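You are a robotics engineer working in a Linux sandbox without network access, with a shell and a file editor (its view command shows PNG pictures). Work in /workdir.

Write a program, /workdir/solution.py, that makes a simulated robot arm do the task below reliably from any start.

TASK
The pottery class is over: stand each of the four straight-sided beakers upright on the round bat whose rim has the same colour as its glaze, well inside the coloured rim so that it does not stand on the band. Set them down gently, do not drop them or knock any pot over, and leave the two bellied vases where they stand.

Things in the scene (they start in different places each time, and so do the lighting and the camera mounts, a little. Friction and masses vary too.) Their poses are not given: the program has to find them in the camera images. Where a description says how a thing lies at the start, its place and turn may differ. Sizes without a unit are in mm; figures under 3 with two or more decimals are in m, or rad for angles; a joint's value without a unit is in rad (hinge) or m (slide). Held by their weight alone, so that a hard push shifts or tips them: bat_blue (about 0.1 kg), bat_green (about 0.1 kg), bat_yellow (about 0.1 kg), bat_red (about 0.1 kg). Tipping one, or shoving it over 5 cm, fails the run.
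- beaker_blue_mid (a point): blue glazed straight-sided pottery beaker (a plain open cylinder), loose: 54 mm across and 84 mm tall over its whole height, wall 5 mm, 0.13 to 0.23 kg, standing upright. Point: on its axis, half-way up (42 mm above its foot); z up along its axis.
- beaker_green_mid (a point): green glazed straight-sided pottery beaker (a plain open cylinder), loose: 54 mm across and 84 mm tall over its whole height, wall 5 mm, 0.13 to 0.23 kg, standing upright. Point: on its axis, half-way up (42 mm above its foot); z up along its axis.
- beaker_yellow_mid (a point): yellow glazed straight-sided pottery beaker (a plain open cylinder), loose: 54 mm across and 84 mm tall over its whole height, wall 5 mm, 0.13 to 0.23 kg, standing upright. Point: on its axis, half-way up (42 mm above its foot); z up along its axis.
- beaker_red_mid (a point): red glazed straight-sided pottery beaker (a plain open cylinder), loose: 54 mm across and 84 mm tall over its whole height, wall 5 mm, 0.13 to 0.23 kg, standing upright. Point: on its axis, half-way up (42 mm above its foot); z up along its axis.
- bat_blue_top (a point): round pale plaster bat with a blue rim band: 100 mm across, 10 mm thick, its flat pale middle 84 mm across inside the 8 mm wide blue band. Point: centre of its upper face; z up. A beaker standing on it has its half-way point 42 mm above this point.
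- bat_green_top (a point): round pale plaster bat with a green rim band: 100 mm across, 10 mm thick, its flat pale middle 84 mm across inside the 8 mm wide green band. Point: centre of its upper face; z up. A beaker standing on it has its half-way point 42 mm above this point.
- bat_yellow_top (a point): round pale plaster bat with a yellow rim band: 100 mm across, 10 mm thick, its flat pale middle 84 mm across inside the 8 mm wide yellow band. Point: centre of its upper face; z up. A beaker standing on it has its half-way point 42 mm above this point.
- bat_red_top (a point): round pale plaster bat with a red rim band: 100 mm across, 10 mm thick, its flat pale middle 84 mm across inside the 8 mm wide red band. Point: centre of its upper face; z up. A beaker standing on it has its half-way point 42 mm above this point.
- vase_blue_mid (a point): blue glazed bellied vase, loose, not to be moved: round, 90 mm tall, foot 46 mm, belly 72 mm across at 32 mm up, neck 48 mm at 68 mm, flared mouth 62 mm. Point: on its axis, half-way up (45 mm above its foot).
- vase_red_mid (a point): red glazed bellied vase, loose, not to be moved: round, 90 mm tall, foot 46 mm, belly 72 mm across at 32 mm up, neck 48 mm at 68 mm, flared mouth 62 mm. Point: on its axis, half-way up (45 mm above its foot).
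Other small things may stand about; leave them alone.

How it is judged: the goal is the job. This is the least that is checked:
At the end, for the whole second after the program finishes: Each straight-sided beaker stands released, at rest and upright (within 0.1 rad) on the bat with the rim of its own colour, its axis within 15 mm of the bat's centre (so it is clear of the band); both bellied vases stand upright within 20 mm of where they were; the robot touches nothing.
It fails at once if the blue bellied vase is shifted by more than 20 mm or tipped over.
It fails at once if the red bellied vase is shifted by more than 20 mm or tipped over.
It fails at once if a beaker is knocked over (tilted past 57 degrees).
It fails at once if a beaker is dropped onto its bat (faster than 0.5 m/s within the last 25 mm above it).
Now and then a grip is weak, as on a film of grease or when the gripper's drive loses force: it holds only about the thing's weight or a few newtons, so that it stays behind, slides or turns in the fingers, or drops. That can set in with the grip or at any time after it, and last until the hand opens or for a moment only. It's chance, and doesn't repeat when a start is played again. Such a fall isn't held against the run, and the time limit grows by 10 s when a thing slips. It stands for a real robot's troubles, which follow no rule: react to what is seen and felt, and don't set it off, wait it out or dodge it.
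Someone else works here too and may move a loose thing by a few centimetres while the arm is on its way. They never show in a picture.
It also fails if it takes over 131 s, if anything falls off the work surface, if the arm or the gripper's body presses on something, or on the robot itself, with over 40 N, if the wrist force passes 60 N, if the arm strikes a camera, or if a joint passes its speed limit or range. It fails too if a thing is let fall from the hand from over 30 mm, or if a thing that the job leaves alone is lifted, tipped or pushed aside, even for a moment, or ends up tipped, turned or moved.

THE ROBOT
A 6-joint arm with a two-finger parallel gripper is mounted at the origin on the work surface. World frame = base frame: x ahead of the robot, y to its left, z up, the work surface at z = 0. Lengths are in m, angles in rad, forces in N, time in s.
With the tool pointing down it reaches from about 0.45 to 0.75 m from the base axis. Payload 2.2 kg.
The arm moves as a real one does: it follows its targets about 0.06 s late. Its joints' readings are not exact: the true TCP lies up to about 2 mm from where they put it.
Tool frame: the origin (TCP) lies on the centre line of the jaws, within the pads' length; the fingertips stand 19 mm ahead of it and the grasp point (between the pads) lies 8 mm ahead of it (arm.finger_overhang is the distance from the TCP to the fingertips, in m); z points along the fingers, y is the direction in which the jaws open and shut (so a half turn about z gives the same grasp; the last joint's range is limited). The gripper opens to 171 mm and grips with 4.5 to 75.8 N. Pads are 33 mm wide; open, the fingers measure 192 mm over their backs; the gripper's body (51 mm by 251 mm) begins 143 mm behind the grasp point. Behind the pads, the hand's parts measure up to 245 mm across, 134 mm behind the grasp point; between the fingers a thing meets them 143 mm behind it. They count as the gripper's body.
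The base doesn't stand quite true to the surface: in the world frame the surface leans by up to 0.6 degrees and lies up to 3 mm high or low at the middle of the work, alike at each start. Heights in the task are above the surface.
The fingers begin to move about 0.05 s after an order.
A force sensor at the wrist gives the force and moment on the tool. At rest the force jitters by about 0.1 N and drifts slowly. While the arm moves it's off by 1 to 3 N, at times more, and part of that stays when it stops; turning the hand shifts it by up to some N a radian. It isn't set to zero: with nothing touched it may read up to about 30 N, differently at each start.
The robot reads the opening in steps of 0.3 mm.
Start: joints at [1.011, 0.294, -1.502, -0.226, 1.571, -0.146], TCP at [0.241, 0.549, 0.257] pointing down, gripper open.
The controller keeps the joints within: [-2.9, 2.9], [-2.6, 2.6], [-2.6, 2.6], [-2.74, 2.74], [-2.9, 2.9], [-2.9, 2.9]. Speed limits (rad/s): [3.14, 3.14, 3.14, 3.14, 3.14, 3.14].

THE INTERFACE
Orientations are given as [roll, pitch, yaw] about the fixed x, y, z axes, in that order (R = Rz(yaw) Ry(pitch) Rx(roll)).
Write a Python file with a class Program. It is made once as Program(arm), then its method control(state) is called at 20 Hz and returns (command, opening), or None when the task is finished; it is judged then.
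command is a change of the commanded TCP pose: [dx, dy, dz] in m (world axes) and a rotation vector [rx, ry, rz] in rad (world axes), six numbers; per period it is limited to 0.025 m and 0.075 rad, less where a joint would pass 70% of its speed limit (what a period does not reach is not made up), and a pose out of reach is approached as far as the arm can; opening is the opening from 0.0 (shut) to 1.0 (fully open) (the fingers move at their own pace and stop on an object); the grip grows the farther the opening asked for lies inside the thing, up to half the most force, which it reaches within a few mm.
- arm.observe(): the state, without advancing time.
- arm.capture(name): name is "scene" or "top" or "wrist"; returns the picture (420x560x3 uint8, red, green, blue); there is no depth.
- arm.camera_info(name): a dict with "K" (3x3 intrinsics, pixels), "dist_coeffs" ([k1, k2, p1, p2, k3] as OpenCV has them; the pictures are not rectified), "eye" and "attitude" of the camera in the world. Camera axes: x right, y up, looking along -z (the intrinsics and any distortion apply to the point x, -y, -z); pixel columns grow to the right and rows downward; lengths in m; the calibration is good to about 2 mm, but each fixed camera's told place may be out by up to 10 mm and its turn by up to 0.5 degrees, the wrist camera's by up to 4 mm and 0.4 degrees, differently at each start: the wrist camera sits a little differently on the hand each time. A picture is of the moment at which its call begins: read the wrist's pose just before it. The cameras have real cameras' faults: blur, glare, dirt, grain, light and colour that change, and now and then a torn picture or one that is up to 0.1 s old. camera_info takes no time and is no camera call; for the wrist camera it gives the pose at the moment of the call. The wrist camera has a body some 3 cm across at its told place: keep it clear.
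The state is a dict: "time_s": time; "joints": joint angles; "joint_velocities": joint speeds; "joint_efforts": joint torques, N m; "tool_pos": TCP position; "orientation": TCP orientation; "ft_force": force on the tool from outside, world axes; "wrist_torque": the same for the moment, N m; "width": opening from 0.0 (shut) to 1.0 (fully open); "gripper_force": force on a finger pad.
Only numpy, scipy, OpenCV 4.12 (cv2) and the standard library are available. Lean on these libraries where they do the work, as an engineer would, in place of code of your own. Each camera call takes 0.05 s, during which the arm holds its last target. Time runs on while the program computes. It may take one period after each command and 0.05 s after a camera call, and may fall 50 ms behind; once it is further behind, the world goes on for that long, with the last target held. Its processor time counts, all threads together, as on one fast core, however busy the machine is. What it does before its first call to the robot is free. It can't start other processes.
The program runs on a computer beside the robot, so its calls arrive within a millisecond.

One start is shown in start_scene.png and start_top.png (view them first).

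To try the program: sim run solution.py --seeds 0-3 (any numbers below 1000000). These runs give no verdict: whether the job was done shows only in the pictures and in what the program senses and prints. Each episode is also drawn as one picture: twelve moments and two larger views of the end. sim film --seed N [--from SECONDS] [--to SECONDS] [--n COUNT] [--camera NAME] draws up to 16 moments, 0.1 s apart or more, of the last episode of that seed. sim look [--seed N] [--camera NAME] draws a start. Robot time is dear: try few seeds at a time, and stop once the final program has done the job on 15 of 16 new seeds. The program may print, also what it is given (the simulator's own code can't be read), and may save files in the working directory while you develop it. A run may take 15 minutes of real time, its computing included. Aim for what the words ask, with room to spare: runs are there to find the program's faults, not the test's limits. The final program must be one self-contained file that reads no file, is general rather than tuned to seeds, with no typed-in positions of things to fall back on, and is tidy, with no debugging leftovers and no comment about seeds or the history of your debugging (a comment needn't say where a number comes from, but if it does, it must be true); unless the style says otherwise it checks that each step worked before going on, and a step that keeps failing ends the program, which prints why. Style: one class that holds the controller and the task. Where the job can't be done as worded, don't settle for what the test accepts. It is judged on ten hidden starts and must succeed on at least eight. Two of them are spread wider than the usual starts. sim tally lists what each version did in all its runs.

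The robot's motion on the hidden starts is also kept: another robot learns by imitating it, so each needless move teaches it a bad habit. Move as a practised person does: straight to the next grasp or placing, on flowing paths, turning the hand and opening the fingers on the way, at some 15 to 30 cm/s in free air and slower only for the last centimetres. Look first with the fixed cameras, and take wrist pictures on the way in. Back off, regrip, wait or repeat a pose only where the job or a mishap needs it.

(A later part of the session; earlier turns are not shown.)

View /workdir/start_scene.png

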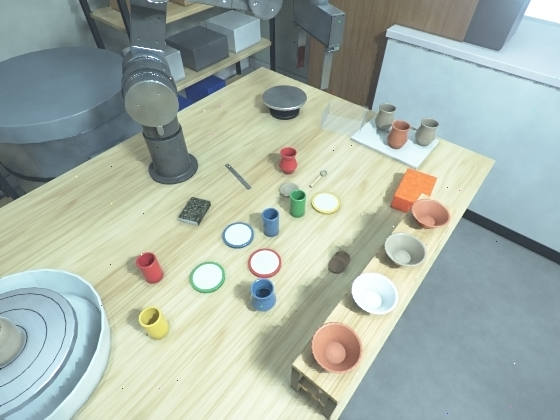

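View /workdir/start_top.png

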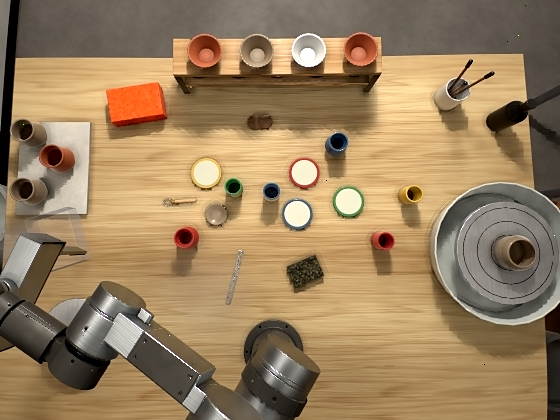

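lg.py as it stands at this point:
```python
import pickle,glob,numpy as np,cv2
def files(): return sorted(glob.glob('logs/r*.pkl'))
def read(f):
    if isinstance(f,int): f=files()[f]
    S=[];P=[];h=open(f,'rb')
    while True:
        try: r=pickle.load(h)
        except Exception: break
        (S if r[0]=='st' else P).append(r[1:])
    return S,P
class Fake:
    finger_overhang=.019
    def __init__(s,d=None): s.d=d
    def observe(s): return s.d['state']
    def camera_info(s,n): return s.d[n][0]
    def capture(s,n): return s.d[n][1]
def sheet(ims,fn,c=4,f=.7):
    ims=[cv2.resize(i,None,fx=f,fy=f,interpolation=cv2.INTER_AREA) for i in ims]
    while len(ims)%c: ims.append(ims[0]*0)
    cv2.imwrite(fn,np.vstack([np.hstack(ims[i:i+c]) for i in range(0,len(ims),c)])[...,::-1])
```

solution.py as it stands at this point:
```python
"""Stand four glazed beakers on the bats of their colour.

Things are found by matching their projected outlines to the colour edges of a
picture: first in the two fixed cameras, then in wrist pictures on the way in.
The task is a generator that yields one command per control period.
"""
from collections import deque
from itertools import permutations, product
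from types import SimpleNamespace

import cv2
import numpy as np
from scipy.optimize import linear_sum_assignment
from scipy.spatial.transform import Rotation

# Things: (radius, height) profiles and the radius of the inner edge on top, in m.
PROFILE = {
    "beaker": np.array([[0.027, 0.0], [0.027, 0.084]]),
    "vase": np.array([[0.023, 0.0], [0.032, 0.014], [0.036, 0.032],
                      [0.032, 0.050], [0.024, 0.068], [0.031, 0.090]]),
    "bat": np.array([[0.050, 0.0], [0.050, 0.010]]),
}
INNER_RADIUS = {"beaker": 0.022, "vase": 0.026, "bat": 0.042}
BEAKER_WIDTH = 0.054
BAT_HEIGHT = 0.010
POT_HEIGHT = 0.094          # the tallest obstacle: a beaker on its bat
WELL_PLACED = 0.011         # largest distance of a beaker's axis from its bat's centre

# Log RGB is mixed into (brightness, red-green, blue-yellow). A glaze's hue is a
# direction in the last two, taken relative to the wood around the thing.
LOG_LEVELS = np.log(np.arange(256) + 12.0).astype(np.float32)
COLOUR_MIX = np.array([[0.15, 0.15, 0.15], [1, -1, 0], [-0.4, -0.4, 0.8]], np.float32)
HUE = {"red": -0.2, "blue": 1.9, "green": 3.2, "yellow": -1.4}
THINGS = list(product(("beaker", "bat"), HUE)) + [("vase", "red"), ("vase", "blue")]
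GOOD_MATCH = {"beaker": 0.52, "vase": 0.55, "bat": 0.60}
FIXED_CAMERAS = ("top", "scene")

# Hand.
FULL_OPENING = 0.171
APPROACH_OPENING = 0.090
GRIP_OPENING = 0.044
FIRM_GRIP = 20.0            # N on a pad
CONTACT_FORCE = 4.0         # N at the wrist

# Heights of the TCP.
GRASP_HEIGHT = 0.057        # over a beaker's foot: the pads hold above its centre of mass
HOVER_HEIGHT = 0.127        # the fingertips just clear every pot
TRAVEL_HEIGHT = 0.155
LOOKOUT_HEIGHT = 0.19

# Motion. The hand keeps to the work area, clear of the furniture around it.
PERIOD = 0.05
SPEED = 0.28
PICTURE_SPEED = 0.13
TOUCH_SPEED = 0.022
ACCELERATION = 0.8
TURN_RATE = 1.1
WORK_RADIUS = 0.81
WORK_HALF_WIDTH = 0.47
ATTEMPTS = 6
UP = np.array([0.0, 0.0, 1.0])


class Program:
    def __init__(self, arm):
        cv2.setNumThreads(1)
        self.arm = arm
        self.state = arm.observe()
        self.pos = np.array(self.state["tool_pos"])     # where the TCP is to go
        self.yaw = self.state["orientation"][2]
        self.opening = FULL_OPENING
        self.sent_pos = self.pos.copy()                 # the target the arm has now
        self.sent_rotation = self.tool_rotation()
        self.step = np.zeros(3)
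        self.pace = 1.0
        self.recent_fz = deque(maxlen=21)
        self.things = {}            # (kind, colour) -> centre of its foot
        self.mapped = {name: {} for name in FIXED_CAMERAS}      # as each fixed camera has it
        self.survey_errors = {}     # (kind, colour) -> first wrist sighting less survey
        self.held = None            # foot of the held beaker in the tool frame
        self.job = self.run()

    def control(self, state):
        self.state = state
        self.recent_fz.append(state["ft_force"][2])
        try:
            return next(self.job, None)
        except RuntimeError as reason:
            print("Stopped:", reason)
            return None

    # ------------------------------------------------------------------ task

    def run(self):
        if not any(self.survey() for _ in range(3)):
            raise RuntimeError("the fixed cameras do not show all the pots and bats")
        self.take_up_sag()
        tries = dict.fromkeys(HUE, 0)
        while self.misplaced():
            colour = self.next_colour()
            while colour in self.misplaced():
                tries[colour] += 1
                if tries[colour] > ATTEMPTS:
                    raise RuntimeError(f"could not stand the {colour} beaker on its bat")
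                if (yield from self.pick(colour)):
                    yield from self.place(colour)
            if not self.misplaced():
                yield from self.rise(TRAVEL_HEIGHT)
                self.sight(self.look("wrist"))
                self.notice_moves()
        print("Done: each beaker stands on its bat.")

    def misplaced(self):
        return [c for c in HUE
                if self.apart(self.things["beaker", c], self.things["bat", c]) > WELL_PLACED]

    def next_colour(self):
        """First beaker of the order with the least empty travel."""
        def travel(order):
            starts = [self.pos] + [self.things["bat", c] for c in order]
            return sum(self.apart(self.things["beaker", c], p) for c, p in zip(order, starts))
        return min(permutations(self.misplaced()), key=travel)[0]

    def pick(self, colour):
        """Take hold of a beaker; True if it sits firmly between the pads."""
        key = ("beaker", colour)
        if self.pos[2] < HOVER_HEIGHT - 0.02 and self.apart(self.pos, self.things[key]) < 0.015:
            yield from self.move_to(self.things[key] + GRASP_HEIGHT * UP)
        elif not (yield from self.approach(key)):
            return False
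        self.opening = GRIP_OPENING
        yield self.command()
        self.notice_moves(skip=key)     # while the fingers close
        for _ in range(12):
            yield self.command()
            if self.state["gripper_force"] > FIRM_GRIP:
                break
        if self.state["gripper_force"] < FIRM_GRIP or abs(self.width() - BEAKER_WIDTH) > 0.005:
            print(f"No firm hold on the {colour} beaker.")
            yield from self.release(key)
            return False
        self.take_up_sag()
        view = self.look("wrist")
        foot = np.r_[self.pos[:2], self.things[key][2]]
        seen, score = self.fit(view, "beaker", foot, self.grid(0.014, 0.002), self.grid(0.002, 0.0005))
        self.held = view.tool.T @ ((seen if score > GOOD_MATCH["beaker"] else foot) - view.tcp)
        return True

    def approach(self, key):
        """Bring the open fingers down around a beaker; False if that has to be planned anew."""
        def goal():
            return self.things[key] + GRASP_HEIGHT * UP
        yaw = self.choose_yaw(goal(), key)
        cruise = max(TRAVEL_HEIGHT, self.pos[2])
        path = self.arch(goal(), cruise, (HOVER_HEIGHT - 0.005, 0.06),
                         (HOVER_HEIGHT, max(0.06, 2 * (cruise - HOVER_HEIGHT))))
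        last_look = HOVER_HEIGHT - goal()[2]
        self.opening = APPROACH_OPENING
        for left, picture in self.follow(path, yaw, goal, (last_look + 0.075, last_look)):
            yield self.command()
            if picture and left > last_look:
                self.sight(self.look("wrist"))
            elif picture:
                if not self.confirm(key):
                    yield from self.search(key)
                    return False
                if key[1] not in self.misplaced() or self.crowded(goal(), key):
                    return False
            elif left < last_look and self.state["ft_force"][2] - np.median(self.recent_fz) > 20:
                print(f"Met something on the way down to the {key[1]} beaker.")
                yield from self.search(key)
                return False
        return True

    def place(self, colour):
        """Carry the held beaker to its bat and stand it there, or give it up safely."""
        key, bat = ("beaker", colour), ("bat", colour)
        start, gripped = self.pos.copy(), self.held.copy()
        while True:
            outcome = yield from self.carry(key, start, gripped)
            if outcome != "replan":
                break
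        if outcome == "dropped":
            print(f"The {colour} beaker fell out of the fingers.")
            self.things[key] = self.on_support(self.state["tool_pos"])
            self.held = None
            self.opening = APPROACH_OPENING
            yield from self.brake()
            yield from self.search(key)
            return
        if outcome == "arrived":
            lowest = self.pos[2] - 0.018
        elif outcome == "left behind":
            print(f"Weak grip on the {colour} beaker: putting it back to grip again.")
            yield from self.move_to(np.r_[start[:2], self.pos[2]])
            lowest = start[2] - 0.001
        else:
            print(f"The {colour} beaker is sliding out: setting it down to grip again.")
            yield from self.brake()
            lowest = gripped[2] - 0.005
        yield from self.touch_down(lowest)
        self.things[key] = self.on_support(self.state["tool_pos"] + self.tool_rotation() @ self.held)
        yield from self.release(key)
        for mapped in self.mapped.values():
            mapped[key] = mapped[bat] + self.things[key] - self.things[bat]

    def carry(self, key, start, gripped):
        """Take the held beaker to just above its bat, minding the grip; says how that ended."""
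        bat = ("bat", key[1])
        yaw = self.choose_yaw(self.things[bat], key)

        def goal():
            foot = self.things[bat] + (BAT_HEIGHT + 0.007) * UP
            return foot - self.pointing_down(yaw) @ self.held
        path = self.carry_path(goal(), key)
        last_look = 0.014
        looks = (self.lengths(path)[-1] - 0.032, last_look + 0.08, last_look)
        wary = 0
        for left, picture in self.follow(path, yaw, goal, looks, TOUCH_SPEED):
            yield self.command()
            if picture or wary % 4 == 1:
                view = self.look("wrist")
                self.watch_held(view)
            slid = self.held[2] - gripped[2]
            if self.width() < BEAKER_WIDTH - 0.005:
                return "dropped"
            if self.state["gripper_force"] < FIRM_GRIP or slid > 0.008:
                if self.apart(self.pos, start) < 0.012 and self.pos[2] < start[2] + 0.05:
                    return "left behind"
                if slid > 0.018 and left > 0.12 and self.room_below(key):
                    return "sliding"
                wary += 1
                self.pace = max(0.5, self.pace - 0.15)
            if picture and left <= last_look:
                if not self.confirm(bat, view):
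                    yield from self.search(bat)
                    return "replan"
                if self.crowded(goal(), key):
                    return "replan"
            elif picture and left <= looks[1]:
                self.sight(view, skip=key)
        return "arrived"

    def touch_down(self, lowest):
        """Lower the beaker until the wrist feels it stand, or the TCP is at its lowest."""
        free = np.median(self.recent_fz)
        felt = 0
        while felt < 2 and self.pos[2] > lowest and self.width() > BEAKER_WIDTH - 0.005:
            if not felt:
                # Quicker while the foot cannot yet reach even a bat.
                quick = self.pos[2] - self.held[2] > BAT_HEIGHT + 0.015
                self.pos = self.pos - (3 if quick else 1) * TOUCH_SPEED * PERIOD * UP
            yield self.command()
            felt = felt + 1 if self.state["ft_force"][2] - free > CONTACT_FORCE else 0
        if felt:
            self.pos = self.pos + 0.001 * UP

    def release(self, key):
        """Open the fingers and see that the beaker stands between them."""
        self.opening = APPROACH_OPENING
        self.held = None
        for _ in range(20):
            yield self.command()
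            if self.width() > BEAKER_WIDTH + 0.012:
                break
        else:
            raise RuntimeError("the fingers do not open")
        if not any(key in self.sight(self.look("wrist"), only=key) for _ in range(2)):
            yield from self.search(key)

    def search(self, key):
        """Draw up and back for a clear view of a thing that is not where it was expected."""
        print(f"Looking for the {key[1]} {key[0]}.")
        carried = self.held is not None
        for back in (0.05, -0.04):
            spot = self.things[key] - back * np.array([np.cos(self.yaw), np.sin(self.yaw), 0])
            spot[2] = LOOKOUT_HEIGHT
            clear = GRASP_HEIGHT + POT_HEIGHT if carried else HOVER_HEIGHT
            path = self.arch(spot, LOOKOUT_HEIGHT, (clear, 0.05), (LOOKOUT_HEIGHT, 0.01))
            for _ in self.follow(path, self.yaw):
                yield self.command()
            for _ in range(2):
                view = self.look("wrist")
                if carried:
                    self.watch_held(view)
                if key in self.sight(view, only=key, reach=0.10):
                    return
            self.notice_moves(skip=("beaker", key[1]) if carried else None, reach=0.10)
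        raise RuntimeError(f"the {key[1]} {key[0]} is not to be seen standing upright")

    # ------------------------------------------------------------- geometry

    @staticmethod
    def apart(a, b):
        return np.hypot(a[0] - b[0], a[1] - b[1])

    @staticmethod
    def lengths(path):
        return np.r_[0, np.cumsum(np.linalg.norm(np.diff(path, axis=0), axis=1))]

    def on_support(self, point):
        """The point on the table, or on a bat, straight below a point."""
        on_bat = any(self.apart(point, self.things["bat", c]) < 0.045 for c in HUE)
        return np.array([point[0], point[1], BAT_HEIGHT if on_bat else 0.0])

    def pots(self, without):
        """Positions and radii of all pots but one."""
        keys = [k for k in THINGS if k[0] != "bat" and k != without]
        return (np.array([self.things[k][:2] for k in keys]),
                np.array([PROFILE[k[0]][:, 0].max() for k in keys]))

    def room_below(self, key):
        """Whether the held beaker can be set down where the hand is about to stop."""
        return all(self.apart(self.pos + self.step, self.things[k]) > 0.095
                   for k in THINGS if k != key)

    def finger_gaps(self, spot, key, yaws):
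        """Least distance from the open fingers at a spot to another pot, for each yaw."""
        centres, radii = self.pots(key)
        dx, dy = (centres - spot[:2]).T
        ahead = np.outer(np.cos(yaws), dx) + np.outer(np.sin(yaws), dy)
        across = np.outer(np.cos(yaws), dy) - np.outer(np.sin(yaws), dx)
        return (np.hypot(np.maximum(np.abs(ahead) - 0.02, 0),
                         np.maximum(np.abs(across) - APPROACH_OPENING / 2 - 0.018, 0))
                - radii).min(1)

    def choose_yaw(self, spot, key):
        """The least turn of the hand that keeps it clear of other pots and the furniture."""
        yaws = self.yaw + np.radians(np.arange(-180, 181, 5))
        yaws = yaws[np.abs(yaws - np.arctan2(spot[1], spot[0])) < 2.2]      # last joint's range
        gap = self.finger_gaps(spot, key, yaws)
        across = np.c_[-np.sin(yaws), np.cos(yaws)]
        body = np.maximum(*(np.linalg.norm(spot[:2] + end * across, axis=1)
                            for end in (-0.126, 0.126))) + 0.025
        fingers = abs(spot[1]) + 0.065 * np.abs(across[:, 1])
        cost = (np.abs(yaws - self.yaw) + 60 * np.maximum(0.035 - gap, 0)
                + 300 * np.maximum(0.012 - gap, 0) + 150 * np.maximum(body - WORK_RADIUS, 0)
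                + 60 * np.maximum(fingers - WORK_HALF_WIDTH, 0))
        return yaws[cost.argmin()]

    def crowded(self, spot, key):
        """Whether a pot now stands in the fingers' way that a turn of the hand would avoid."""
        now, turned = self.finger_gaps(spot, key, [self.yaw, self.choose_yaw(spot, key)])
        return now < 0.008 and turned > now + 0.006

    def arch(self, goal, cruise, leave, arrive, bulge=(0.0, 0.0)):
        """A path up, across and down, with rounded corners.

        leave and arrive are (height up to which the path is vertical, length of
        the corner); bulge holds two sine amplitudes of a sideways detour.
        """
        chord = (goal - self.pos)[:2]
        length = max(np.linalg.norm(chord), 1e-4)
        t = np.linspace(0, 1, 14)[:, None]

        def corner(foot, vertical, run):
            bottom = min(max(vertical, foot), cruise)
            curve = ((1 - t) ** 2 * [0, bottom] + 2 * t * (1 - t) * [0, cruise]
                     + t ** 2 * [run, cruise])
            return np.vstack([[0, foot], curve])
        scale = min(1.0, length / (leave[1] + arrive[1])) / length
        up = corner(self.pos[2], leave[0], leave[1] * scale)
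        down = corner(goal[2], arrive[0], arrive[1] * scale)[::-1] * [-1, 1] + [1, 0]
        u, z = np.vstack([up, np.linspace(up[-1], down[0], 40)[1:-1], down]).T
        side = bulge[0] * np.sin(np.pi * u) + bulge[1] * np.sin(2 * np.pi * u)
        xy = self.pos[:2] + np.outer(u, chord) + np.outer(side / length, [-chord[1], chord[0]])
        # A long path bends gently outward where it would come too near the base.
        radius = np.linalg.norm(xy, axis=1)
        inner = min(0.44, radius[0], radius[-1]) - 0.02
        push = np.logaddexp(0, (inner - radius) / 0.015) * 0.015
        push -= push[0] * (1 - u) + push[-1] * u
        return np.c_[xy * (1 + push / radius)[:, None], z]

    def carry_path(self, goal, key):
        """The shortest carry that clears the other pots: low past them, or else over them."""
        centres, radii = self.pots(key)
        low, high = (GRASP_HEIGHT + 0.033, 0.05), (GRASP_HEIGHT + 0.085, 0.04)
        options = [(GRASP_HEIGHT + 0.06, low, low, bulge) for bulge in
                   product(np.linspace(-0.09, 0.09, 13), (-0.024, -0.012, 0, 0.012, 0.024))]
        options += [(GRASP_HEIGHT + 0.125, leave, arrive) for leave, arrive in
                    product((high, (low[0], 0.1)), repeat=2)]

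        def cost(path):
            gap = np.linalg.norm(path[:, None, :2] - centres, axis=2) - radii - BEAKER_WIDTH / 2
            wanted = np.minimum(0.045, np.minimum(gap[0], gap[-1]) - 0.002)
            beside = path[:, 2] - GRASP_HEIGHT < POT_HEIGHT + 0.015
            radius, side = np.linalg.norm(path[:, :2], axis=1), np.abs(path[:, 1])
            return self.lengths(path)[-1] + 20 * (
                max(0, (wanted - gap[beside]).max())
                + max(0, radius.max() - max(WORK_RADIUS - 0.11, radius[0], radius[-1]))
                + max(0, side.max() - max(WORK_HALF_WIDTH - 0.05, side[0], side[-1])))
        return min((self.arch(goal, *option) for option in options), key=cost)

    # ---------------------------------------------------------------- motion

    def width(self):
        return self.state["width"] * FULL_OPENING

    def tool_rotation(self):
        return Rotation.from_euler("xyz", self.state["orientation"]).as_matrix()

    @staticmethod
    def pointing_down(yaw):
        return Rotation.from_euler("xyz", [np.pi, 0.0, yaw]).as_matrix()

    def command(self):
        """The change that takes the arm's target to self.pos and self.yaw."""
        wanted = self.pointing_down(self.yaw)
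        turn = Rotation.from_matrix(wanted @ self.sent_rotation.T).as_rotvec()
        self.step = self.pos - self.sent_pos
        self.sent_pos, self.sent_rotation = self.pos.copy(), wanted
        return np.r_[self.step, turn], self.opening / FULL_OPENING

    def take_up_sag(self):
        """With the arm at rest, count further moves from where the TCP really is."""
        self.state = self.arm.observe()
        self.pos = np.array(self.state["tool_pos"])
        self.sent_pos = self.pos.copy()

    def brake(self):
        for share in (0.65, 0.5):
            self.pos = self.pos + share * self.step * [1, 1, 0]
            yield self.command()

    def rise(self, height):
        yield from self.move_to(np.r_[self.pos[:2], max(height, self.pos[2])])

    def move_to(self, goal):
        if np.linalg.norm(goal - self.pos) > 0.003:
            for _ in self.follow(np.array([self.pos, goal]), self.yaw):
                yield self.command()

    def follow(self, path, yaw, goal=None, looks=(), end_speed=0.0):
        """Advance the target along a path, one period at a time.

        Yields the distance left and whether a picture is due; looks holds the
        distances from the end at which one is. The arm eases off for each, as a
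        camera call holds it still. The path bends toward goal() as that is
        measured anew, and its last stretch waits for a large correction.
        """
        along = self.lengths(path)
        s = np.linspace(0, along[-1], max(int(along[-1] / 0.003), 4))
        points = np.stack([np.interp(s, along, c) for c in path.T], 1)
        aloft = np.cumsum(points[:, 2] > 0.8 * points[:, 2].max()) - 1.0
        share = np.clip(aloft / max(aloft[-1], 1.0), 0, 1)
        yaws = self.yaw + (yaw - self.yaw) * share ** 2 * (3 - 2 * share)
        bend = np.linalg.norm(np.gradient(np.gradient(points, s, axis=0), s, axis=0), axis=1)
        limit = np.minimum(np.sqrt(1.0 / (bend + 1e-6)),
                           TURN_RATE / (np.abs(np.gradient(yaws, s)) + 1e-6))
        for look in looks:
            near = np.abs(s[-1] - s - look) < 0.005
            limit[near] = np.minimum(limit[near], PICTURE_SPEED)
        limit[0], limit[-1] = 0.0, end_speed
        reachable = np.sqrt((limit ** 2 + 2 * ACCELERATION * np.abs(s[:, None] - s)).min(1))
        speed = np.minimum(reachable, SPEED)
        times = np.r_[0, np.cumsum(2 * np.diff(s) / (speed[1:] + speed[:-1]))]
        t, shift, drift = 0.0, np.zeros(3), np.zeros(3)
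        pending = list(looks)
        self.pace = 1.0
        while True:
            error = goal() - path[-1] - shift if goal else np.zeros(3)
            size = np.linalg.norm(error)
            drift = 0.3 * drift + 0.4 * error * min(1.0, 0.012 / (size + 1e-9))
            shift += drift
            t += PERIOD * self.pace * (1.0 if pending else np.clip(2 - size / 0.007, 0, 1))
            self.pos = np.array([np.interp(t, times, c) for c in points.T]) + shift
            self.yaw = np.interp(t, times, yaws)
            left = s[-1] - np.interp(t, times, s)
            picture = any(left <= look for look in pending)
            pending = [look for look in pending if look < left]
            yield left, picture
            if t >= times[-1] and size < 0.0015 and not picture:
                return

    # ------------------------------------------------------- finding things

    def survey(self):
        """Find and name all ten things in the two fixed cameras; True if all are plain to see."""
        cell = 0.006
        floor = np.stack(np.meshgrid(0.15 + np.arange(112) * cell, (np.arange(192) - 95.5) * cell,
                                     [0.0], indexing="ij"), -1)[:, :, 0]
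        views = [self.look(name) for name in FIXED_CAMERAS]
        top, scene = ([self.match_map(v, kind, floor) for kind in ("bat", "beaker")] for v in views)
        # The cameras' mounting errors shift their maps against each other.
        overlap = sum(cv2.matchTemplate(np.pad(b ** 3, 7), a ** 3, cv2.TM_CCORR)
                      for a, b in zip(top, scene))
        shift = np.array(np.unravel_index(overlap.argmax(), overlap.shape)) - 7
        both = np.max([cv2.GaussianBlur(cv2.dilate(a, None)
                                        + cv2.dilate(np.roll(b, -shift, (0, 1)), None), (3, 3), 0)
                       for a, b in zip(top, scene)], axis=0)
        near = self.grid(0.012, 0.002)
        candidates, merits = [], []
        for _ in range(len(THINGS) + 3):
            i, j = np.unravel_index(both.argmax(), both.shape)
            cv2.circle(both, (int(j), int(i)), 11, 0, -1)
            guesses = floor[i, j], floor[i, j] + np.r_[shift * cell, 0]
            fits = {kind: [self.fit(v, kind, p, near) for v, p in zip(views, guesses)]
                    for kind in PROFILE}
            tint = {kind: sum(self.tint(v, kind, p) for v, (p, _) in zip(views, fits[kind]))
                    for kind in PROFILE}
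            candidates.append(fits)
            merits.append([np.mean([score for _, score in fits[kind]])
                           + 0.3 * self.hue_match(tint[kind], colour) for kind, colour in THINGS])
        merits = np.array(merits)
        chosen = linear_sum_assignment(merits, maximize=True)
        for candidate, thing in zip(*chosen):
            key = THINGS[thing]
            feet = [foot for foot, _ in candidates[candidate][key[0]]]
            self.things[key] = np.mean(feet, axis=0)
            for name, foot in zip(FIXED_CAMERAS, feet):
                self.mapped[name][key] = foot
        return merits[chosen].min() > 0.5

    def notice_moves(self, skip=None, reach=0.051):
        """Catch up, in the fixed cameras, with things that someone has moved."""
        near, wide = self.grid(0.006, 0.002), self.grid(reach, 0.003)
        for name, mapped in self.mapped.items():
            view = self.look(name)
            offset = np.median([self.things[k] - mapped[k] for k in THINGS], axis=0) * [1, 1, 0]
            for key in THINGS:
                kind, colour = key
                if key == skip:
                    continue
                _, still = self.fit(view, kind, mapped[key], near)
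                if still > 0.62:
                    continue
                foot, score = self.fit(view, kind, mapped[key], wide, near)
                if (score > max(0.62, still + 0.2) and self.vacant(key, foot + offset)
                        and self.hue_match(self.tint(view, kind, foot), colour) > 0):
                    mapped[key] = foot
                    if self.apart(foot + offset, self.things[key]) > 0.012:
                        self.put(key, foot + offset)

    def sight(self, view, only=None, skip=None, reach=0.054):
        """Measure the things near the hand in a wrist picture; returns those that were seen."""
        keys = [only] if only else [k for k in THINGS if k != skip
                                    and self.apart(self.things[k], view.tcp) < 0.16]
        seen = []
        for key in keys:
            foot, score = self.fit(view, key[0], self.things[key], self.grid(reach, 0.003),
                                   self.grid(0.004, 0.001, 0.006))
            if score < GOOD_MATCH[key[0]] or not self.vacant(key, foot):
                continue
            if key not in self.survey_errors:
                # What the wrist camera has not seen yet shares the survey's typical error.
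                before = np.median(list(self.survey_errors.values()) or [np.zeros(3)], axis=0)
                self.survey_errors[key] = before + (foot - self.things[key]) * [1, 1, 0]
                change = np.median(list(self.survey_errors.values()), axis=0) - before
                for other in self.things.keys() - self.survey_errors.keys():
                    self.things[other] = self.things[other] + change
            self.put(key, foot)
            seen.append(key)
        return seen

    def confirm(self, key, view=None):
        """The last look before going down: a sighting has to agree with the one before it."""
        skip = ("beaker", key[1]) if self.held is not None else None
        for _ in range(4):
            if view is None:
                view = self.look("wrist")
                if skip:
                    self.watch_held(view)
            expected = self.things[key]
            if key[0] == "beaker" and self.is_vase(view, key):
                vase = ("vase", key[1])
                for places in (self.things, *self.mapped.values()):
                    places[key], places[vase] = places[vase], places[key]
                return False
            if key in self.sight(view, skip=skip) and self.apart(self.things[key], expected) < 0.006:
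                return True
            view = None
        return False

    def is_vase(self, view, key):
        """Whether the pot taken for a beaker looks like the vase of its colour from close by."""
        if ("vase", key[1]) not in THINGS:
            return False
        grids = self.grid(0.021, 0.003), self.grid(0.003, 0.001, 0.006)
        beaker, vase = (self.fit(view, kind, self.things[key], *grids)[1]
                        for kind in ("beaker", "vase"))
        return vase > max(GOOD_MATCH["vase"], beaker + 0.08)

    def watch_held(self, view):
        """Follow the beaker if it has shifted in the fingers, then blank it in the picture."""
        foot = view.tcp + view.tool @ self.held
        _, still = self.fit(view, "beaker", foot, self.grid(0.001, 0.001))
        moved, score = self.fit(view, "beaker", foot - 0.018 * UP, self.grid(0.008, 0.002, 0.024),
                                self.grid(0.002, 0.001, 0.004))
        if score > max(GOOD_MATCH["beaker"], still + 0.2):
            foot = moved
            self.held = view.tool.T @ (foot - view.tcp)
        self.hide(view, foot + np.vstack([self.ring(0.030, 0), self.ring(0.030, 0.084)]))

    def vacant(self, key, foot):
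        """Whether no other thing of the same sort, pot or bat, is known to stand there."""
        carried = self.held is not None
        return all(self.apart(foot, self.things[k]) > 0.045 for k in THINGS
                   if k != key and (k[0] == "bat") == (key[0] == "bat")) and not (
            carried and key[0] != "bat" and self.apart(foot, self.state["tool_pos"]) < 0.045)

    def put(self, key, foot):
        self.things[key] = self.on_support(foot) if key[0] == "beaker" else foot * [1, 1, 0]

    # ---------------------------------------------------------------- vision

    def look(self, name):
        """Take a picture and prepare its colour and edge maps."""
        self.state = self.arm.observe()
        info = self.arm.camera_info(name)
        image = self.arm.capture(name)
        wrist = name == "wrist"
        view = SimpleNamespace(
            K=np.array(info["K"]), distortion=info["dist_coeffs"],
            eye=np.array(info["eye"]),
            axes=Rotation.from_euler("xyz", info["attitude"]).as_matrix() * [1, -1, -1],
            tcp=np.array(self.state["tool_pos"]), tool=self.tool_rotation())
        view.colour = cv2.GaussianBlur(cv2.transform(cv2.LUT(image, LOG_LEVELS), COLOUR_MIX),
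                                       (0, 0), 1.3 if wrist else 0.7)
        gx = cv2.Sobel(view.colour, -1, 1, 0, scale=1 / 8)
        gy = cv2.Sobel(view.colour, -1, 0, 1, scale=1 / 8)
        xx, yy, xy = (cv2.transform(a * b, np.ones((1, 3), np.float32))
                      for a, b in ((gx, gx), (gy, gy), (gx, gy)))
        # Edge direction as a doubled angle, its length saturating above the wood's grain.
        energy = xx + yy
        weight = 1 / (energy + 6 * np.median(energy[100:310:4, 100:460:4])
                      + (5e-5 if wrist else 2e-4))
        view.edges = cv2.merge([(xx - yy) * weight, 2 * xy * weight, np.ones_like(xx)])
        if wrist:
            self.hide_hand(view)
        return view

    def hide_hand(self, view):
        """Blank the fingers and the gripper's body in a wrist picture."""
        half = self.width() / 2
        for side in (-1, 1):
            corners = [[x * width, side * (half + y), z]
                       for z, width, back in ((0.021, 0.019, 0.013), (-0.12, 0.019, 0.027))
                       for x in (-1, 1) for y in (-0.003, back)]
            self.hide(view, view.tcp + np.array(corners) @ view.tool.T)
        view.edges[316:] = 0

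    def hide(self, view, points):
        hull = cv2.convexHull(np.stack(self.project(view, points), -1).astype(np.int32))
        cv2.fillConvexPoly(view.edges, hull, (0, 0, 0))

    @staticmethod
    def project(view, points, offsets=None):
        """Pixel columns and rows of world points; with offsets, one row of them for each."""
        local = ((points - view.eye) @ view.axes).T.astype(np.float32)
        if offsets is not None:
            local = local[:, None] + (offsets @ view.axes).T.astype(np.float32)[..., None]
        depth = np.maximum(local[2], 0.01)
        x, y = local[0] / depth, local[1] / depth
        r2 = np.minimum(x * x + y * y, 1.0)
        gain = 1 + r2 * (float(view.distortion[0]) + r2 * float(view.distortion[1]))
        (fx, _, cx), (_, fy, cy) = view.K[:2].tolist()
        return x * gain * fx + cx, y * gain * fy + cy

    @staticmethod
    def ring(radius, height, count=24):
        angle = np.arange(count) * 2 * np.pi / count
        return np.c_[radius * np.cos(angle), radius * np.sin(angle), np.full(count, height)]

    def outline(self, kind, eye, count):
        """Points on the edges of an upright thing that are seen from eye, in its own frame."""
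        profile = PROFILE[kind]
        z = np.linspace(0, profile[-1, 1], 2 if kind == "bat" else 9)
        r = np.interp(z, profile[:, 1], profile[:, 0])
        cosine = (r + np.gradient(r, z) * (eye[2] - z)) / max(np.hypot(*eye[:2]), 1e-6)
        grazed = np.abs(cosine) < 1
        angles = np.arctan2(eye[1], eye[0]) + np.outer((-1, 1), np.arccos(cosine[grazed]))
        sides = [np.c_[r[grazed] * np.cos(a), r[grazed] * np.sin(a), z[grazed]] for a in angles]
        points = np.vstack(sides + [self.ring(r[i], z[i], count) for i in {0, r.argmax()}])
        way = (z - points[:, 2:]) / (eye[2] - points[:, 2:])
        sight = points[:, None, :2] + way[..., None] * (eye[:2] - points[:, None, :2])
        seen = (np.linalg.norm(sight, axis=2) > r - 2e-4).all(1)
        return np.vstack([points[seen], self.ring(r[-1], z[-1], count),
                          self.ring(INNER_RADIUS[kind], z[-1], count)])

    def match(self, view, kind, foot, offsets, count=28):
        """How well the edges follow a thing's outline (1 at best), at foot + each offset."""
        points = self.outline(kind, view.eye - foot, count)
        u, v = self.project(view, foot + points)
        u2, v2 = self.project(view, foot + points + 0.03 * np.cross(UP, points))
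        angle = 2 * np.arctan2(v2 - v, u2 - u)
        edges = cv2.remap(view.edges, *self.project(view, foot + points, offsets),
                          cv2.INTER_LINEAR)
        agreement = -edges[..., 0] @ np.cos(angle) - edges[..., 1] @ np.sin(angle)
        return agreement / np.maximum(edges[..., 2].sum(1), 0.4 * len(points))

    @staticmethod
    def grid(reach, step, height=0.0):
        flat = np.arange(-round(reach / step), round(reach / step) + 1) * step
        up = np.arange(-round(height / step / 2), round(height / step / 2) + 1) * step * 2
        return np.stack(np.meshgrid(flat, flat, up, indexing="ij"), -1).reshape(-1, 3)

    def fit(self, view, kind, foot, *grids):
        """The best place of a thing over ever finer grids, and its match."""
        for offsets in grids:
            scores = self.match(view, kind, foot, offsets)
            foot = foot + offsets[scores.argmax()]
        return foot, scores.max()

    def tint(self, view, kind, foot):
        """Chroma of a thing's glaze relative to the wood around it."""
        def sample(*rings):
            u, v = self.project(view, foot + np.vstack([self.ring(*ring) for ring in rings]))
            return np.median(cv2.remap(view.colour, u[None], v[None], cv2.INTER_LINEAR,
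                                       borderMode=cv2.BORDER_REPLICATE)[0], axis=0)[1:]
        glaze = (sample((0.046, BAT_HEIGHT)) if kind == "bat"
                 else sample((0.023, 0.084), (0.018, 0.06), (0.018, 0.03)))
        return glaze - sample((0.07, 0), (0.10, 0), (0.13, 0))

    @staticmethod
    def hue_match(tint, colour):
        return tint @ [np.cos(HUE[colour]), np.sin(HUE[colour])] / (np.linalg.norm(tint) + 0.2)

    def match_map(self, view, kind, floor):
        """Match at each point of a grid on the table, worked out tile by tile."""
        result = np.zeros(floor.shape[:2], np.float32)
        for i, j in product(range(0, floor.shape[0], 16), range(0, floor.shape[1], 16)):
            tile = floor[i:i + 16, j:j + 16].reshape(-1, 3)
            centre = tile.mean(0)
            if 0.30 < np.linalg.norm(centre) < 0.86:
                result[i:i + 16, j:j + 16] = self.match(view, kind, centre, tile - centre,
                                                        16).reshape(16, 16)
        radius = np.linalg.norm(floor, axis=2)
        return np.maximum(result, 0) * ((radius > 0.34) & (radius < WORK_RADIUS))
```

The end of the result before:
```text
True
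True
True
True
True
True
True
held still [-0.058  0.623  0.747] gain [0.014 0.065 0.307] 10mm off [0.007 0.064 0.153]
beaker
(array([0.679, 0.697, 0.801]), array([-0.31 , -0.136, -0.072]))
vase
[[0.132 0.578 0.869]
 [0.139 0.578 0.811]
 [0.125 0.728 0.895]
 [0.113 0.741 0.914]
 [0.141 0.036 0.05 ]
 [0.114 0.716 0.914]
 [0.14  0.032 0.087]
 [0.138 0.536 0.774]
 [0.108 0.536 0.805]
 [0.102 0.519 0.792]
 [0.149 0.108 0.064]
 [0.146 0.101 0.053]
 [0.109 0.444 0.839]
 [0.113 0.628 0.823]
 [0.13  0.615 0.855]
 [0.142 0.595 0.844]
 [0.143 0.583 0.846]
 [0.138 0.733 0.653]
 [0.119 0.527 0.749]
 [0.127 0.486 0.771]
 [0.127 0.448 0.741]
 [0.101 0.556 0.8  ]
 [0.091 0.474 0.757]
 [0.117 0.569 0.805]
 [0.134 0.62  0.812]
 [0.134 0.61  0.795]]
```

```bash
cd /workdir; cat > e3.py <<'E'
from lg import *
import solution as S,time
np.set_printoptions(precision=3,suppress=True,linewidth=200)
def view(p,pic):
    p.arm.d={pic[0]:(pic[1],pic[3]),'state':pic[2]};return p.look(pic[0])
def slide(p,v,foot,colour):
    a=np.linspace(-.7,.7,15);back=np.c_[-np.cos(a),np.sin(a),0*a]@v.tool.T
    drops=np.arange(-.008,.05,.001)
    ins,out=(cv2.remap(v.colour,*p.project(v,foot+.084*S.UP+r*back,-np.outer(drops,S.UP)),cv2.INTER_LINEAR)[...,1:] for r in(.0255,.0285))
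    c=np.median((ins-out)@[np.cos(S.HUE[colour]),np.sin(S.HUE[colour])],1)
    return drops[c.argmax()],c.max(),c[4:13].max()
for f in files():
    St,P=read(f)
    p=S.Program(Fake({'state':P[0][2]}));row=[]
    for pic in P[2:]:
        if pic[0]!='wrist': continue
        th,held=pic[4],pic[5];v=view(p,pic)
        if held is not None:
            if pic[2]['tool_pos'][2]<.062:
                ref=v.tool.T@(p.fit(v,'beaker',v.tcp*[1,1,0],p.grid(.014,.002),p.grid(.002,.0005))[0]-v.tcp)
                col=min(S.HUE,key=lambda c:p.apart(th['beaker',c],v.tcp))
                if len(row)>1:print(*row)
                row=[col]
            d,c,c0=slide(p,v,v.tcp+v.tool@ref,col);row.append('%d:%.2f'%(round(d*1000),c)+('(%.2f)'%c0 if c0<c else ''))
    print(*row)
E
python3 e3.py
```

```text
green 1:0.36
green 2:0.36 4:0.36 2:0.37 3:0.34 2:0.34 3:0.33 3:0.33 3:0.30 2:0.32 2:0.32
red 1:0.43
red 1:0.44 1:0.42 2:0.43 2:0.47 1:0.45 1:0.45 2:0.48
yellow 1:0.21
yellow 1:0.22 -1:0.22 1:0.21 2:0.19 0:0.24 1:0.24 11:0.16(0.14)
blue 0:0.30
blue 0:0.30 2:0.30 -1:0.30 0:0.26 -1:0.24 -1:0.25
blue 0:0.32
blue 0:0.31 0:0.28 1:0.20 1:0.34 1:0.35 1:0.34 1:0.33 1:0.33 1:0.34
yellow 1:0.20
yellow 2:0.20 2:0.20 1:0.46 11:0.18(0.16) 3:0.18 3:0.17 4:0.16 12:0.17(0.16)
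red 1:0.45
red 1:0.46 1:0.47 1:0.48 1:0.41 1:0.51 1:0.51 0:0.50 0:0.50 -1:0.49 1:0.47
green 1:0.25
green 1:0.25 2:0.27 3:0.30 3:0.24 3:0.25 2:0.27 2:0.25
red -1:0.45
red 0:0.45 1:0.45 0:0.46 0:0.46 0:0.45 0:0.44 0:0.50 1:0.48 0:0.44 0:0.43
yellow 0:0.19
yellow 0:0.19 2:0.20 0:0.17 1:0.17 2:0.16
blue 2:0.32
blue 2:0.32 3:0.32 1:0.32 1:0.30 1:0.28 1:0.29 1:0.29 -1:0.29 0:0.29
green 3:0.32
green 3:0.32 2:0.31 2:0.56 3:0.33 2:0.31 2:0.32 2:0.32 2:0.31 2:0.30 1:0.30
green 0:0.40
green 0:0.41
green 0:0.41 0:0.41 -1:0.42 -1:0.40 -2:0.39
red 0:0.54
red -1:0.54 0:0.56 0:0.56 0:0.56 0:0.55
yellow -1:0.21
yellow -1:0.21 0:0.21 0:0.23 0:0.22 0:0.22 -4:0.35 0:0.33 -3:0.20 0:0.20
blue 0:0.36
blue 0:0.36 1:0.37 1:0.37 1:0.37 -1:0.61 0:0.39 -2:0.39 1:0.38
green 3:0.34
green 3:0.33 4:0.35 3:0.35 4:0.32 3:0.31 4:0.31 3:0.31 3:0.31
yellow 11:0.25(0.21)
yellow 11:0.26(0.21) 26:0.32(0.00)
yellow 0:0.25
yellow 1:0.24 -8:0.01(0.01)
red -1:0.44 -1:0.45 -1:0.43 0:0.41 0:0.39 0:0.39 1:0.47 0:0.36 0:0.30 0:0.35 -2:0.32 0:0.34
yellow 6:0.14(0.12)
yellow 6:0.14(0.14) 9:0.17(0.14) -1:0.19 1:0.17 0:0.18 0:0.16 -3:0.15 -1:0.15
green 1:0.33
green 1:0.32 3:0.32 1:0.34 1:0.33 1:0.33 1:0.34 1:0.31 1:0.31
blue 1:0.32
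blue 1:0.31 0:0.33 0:0.32 1:0.32 0:0.30 0:0.31 0:0.29 0:0.30
```

```bash
cd /workdir; python3 - <<'E'
s=open('solution.py').read()
a=s.index('    def watch_held');b=s.index('    def put(')
s=s[:a]+'''    def watch_held(self, view):
        """Follow the beaker if it has shifted in the fingers, then blank it in the picture."""
        # As it slides, the edge of the glaze at the back of its mouth moves up the picture.
        angle = np.linspace(-0.7, 0.7, 15)
        back = np.c_[-np.cos(angle), np.sin(angle), 0 * angle] @ view.tool.T
        foot = view.tcp + view.tool @ self.gripped
        mouth = foot + PROFILE["beaker"][-1, 1] * UP
        slides = np.arange(-0.004, 0.05, 0.001)
        inside, outside = (
            cv2.remap(view.colour, *self.project(view, mouth + r * back, -np.outer(slides, UP)),
                      cv2.INTER_LINEAR)[..., 1:] for r in (0.0255, 0.0285))
        hue = HUE[self.carried[1]]
        contrast = np.median((inside - outside) @ [np.cos(hue), np.sin(hue)], axis=1)
        if contrast.max() > max(0.1, 3 * contrast[slides < 0.005].max()):
            foot = foot - slides[np.argmax(contrast > 0.7 * contrast.max())] * UP
        _, still = self.fit(view, "beaker", foot, self.grid(0.001, 0.001))
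        moved, score = self.fit(view, "beaker", foot, self.grid(0.012, 0.001))
        if score > max(GOOD_MATCH["beaker"], still + 0.15):
            foot = moved
        self.held = view.tool.T @ (foot - view.tcp)
        self.hide(view, foot + np.vstack([self.ring(0.030, 0), self.ring(0.030, 0.084)]))

    def vacant(self, key, foot):
        """Whether no other thing of the same sort, pot or bat, is known to be there."""
        return all(self.apart(foot, self.state["tool_pos"] if k == self.carried else self.things[k])
                   > 0.045 for k in THINGS if k != key and (k[0] == "bat") == (key[0] == "bat"))

'''+s[b:]
def R(a,b,n=1):
    global s
    assert s.count(a)>=1,a
    s=s.replace(a,b)
R('''        self.held = None            # foot of the held beaker in the tool frame
''','''        self.carried = None         # the beaker in the hand,
        self.gripped = None         # its foot in the tool frame when it was gripped,
        self.held = None            # and as last seen
''')
R('''        self.opening = GRIP_OPENING
        yield self.command()
        self.notice_moves(skip=key)     # while the fingers close
''','''        self.opening = GRIP_OPENING
        self.carried = key
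        yield self.command()
        self.notice_moves()     # while the fingers close
''')
R('''        self.held = view.tool.T @ ((seen if score > GOOD_MATCH["beaker"] else foot) - view.tcp)
''','''        if score > GOOD_MATCH["beaker"]:
            foot = seen
        self.gripped = self.held = view.tool.T @ (foot - view.tcp)
''')
R('''        seen, score = self.fit(view, "beaker", foot, self.grid(0.014, 0.002), self.grid(0.002, 0.0005))''','''        seen, score = self.fit(view, "beaker", foot,
                               self.grid(0.014, 0.002), self.grid(0.002, 0.0005))''')
R('''        start, gripped = self.pos.copy(), self.held.copy()
        while True:
            outcome = yield from self.carry(key, start, gripped)
            if outcome != "replan":
                break
''','''        start = self.pos.copy()
        for _ in range(ATTEMPTS):
            outcome = yield from self.carry(key, start)
            if outcome != "replan":
                break
        else:
            raise RuntimeError(f"found no clear way down to the {colour} bat")
''')
R('''            self.held = None
            self.opening = APPROACH_OPENING
            yield from self.brake()''','''            self.carried = None
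            self.opening = APPROACH_OPENING
            yield from self.brake()''')
R('lowest = self.pos[2] - 0.018','lowest = self.gripped[2] + BAT_HEIGHT - 0.011')
R('lowest = gripped[2] - 0.005','lowest = self.gripped[2] - 0.005')
R('def carry(self, key, start, gripped)','def carry(self, key, start)')
R('self.held[2] - gripped[2]','self.held[2] - self.gripped[2]')
R('self.sight(view, skip=key)','self.sight(view)')
R('''        self.opening = APPROACH_OPENING
        self.held = None''','''        self.opening = APPROACH_OPENING
        self.carried = None''')
R('''        carried = self.held is not None
        for back''','''        for back''')
R('if carried else HOVER','if self.carried else HOVER')
R('''                if carried:
''','''                if self.carried:
''')
R('''self.notice_moves(skip=("beaker", key[1]) if carried else None, reach=0.10)''','self.notice_moves(reach=0.10)')
R('def notice_moves(self, skip=None, reach','def notice_moves(self, reach')
R('if key == skip:','if key == self.carried:')
R('def sight(self, view, only=None, skip=None, reach','def sight(self, view, only=None, reach')
R('if k != skip\n','if k != self.carried\n')
R('''        skip = ("beaker", key[1]) if self.held is not None else None
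''','')
R('                if skip:','                if self.carried:')
R('self.sight(view, skip=skip)','self.sight(view)')
open('solution.py','w').write(s)
E
cat >> logtail.py <<'E'
    def put(s,k,f):
        d=s.apart(f,s.things[k])
        if d>.008: print('  %.2f'%s.state['time_s'],k,'jump %.0f'%(d*1e3),np.round(f,3))
        super().put(k,f)
    def release(s,k):
        print('  %.2f'%s.state['time_s'],'release',k[1],'z %.4f'%s.state['tool_pos'][2],'f %.1f'%(s.state['ft_force'][2]-np.median(s.recent_fz)),np.round(s.held,4) if s.held is not None else 0,end=' ')
        yield from super().release(k)
        print('off %.1f'%(1e3*s.apart(s.things[k],s.things['bat',k[1]])))
E
cat solution.py logtail.py > dev.py; sim run dev.py --seeds 2-5
```

```text
seed 2: ran (28.34 s, 0.19 s of it while the program computed)
  peaks (forces smoothed over 0.04 s; joint_speed as a share of its limit): {'wrist_N': 15.41, 'joint_speed': 0.47}; upsets: ['beaker_blue was moved 19 mm at 8.7 s']
  printed:
    LOG logs/r1799216878962926548.pkl
      2.14 ('beaker', 'red') jump 16 [0.638 0.311 0.006]
      7.54 release red z 0.0667 f 10.8 [-0.0041  0.0002  0.0598] off 1.7
      9.14 ('beaker', 'blue') jump 18 [ 0.72  -0.135  0.   ]
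      9.14 ('bat', 'yellow') jump 9 [0.568 0.028 0.002]
      12.69 release yellow z 0.0654 f 16.9 [-0.0001  0.0003  0.0562] off 3.0
      14.69 ('beaker', 'blue') jump 8 [ 0.717 -0.131  0.004]
      19.04 release blue z 0.0647 f 13.2 [-0.0021  0.0008  0.0576] off 0.5
      25.89 release green z 0.0655 f 5.8 [0.0001 0.0004 0.0566] off 2.3
    Done: each beaker stands on its bat.
seed 3: ran (26.75 s, 0.2 s of it while the program computed)
  peaks (forces smoothed over 0.04 s; joint_speed as a share of its limit): {'wrist_N': 17.3, 'joint_speed': 0.36}; upsets: ['beaker_blue was moved 25 mm at 1.7 s']
  printed:
    LOG logs/r1799216879262301149.pkl
      2.75 ('beaker', 'blue') jump 29 [ 0.56   0.203 -0.004]
      2.75 ('beaker', 'green') jump 25 [0.56  0.013 0.004]
      2.75 ('bat', 'green') jump 14 [0.463 0.108 0.002]
      5.55 ('bat', 'yellow') jump 9 [0.479 0.265 0.006]
      6.20 release green z 0.0689 f 17.2 [-0.0022 -0.0005  0.0594] off 2.5
      11.40 release red z 0.0676 f 10.9 [ 0.0004 -0.001   0.0567] off 1.7
      17.40 release yellow z 0.0690 f 14.8 [-0.     -0.0009  0.0574] off 3.0
      18.90 ('beaker', 'green') jump 34 [0.466 0.143 0.008]
      22.70 release blue z 0.0662 f 18.6 [-0.0019 -0.0001  0.0565] off 3.4
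      24.30 ('beaker', 'green') jump 38 [0.469 0.105 0.004]
    Done: each beaker stands on its bat.
seed 4: ran (25.47 s, 0.23 s of it while the program computed)
  peaks (forces smoothed over 0.04 s; joint_speed as a share of its limit): {'wrist_N': 11.36, 'joint_speed': 0.4}
  printed:
    LOG logs/r1799216878812740763.pkl
      2.38 ('beaker', 'green') jump 11 [ 0.465  0.073 -0.004]
      6.78 release green z 0.0701 f 12.4 [-0.0011 -0.0005  0.0596] off 1.9
      11.93 release yellow z 0.0689 f 11.7 [ 0.0017 -0.0006  0.0573] off 1.2
      17.68 release blue z 0.0678 f 11.9 [ 0.0012 -0.0002  0.0564] off 1.0
      23.07 release red z 0.0672 f 8.8 [ 0.0002 -0.0004  0.0567] off 1.8
    Done: each beaker stands on its bat.
seed 5: ran (27.42 s, 0.17 s of it while the program computed)
  peaks (forces smoothed over 0.04 s; joint_speed as a share of its limit): {'wrist_N': 11.07, 'joint_speed': 0.4}
  printed:
    LOG logs/r1799216879002837781.pkl
      6.77 release yellow z 0.0686 f 11.8 [-0.0023  0.0006  0.0596] off 2.4
      12.02 release green z 0.0679 f 11.1 [-0.0002  0.0005  0.0571] off 1.2
      17.92 release red z 0.0636 f 6.6 [0.0002 0.0012 0.0564] off 0.8
      25.02 release blue z 0.0678 f 13.3 [0.0003 0.0007 0.0569] off 2.7
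    Done: each beaker stands on its bat.
seed 2 drawn, picture: /workdir/pics/film_23_2.png
seed 3 drawn, picture: /workdir/pics/film_23_3.png
seed 4 drawn, picture: /workdir/pics/film_23_4.png
seed 5 drawn, picture: /workdir/pics/film_23_5.png
4 run
```

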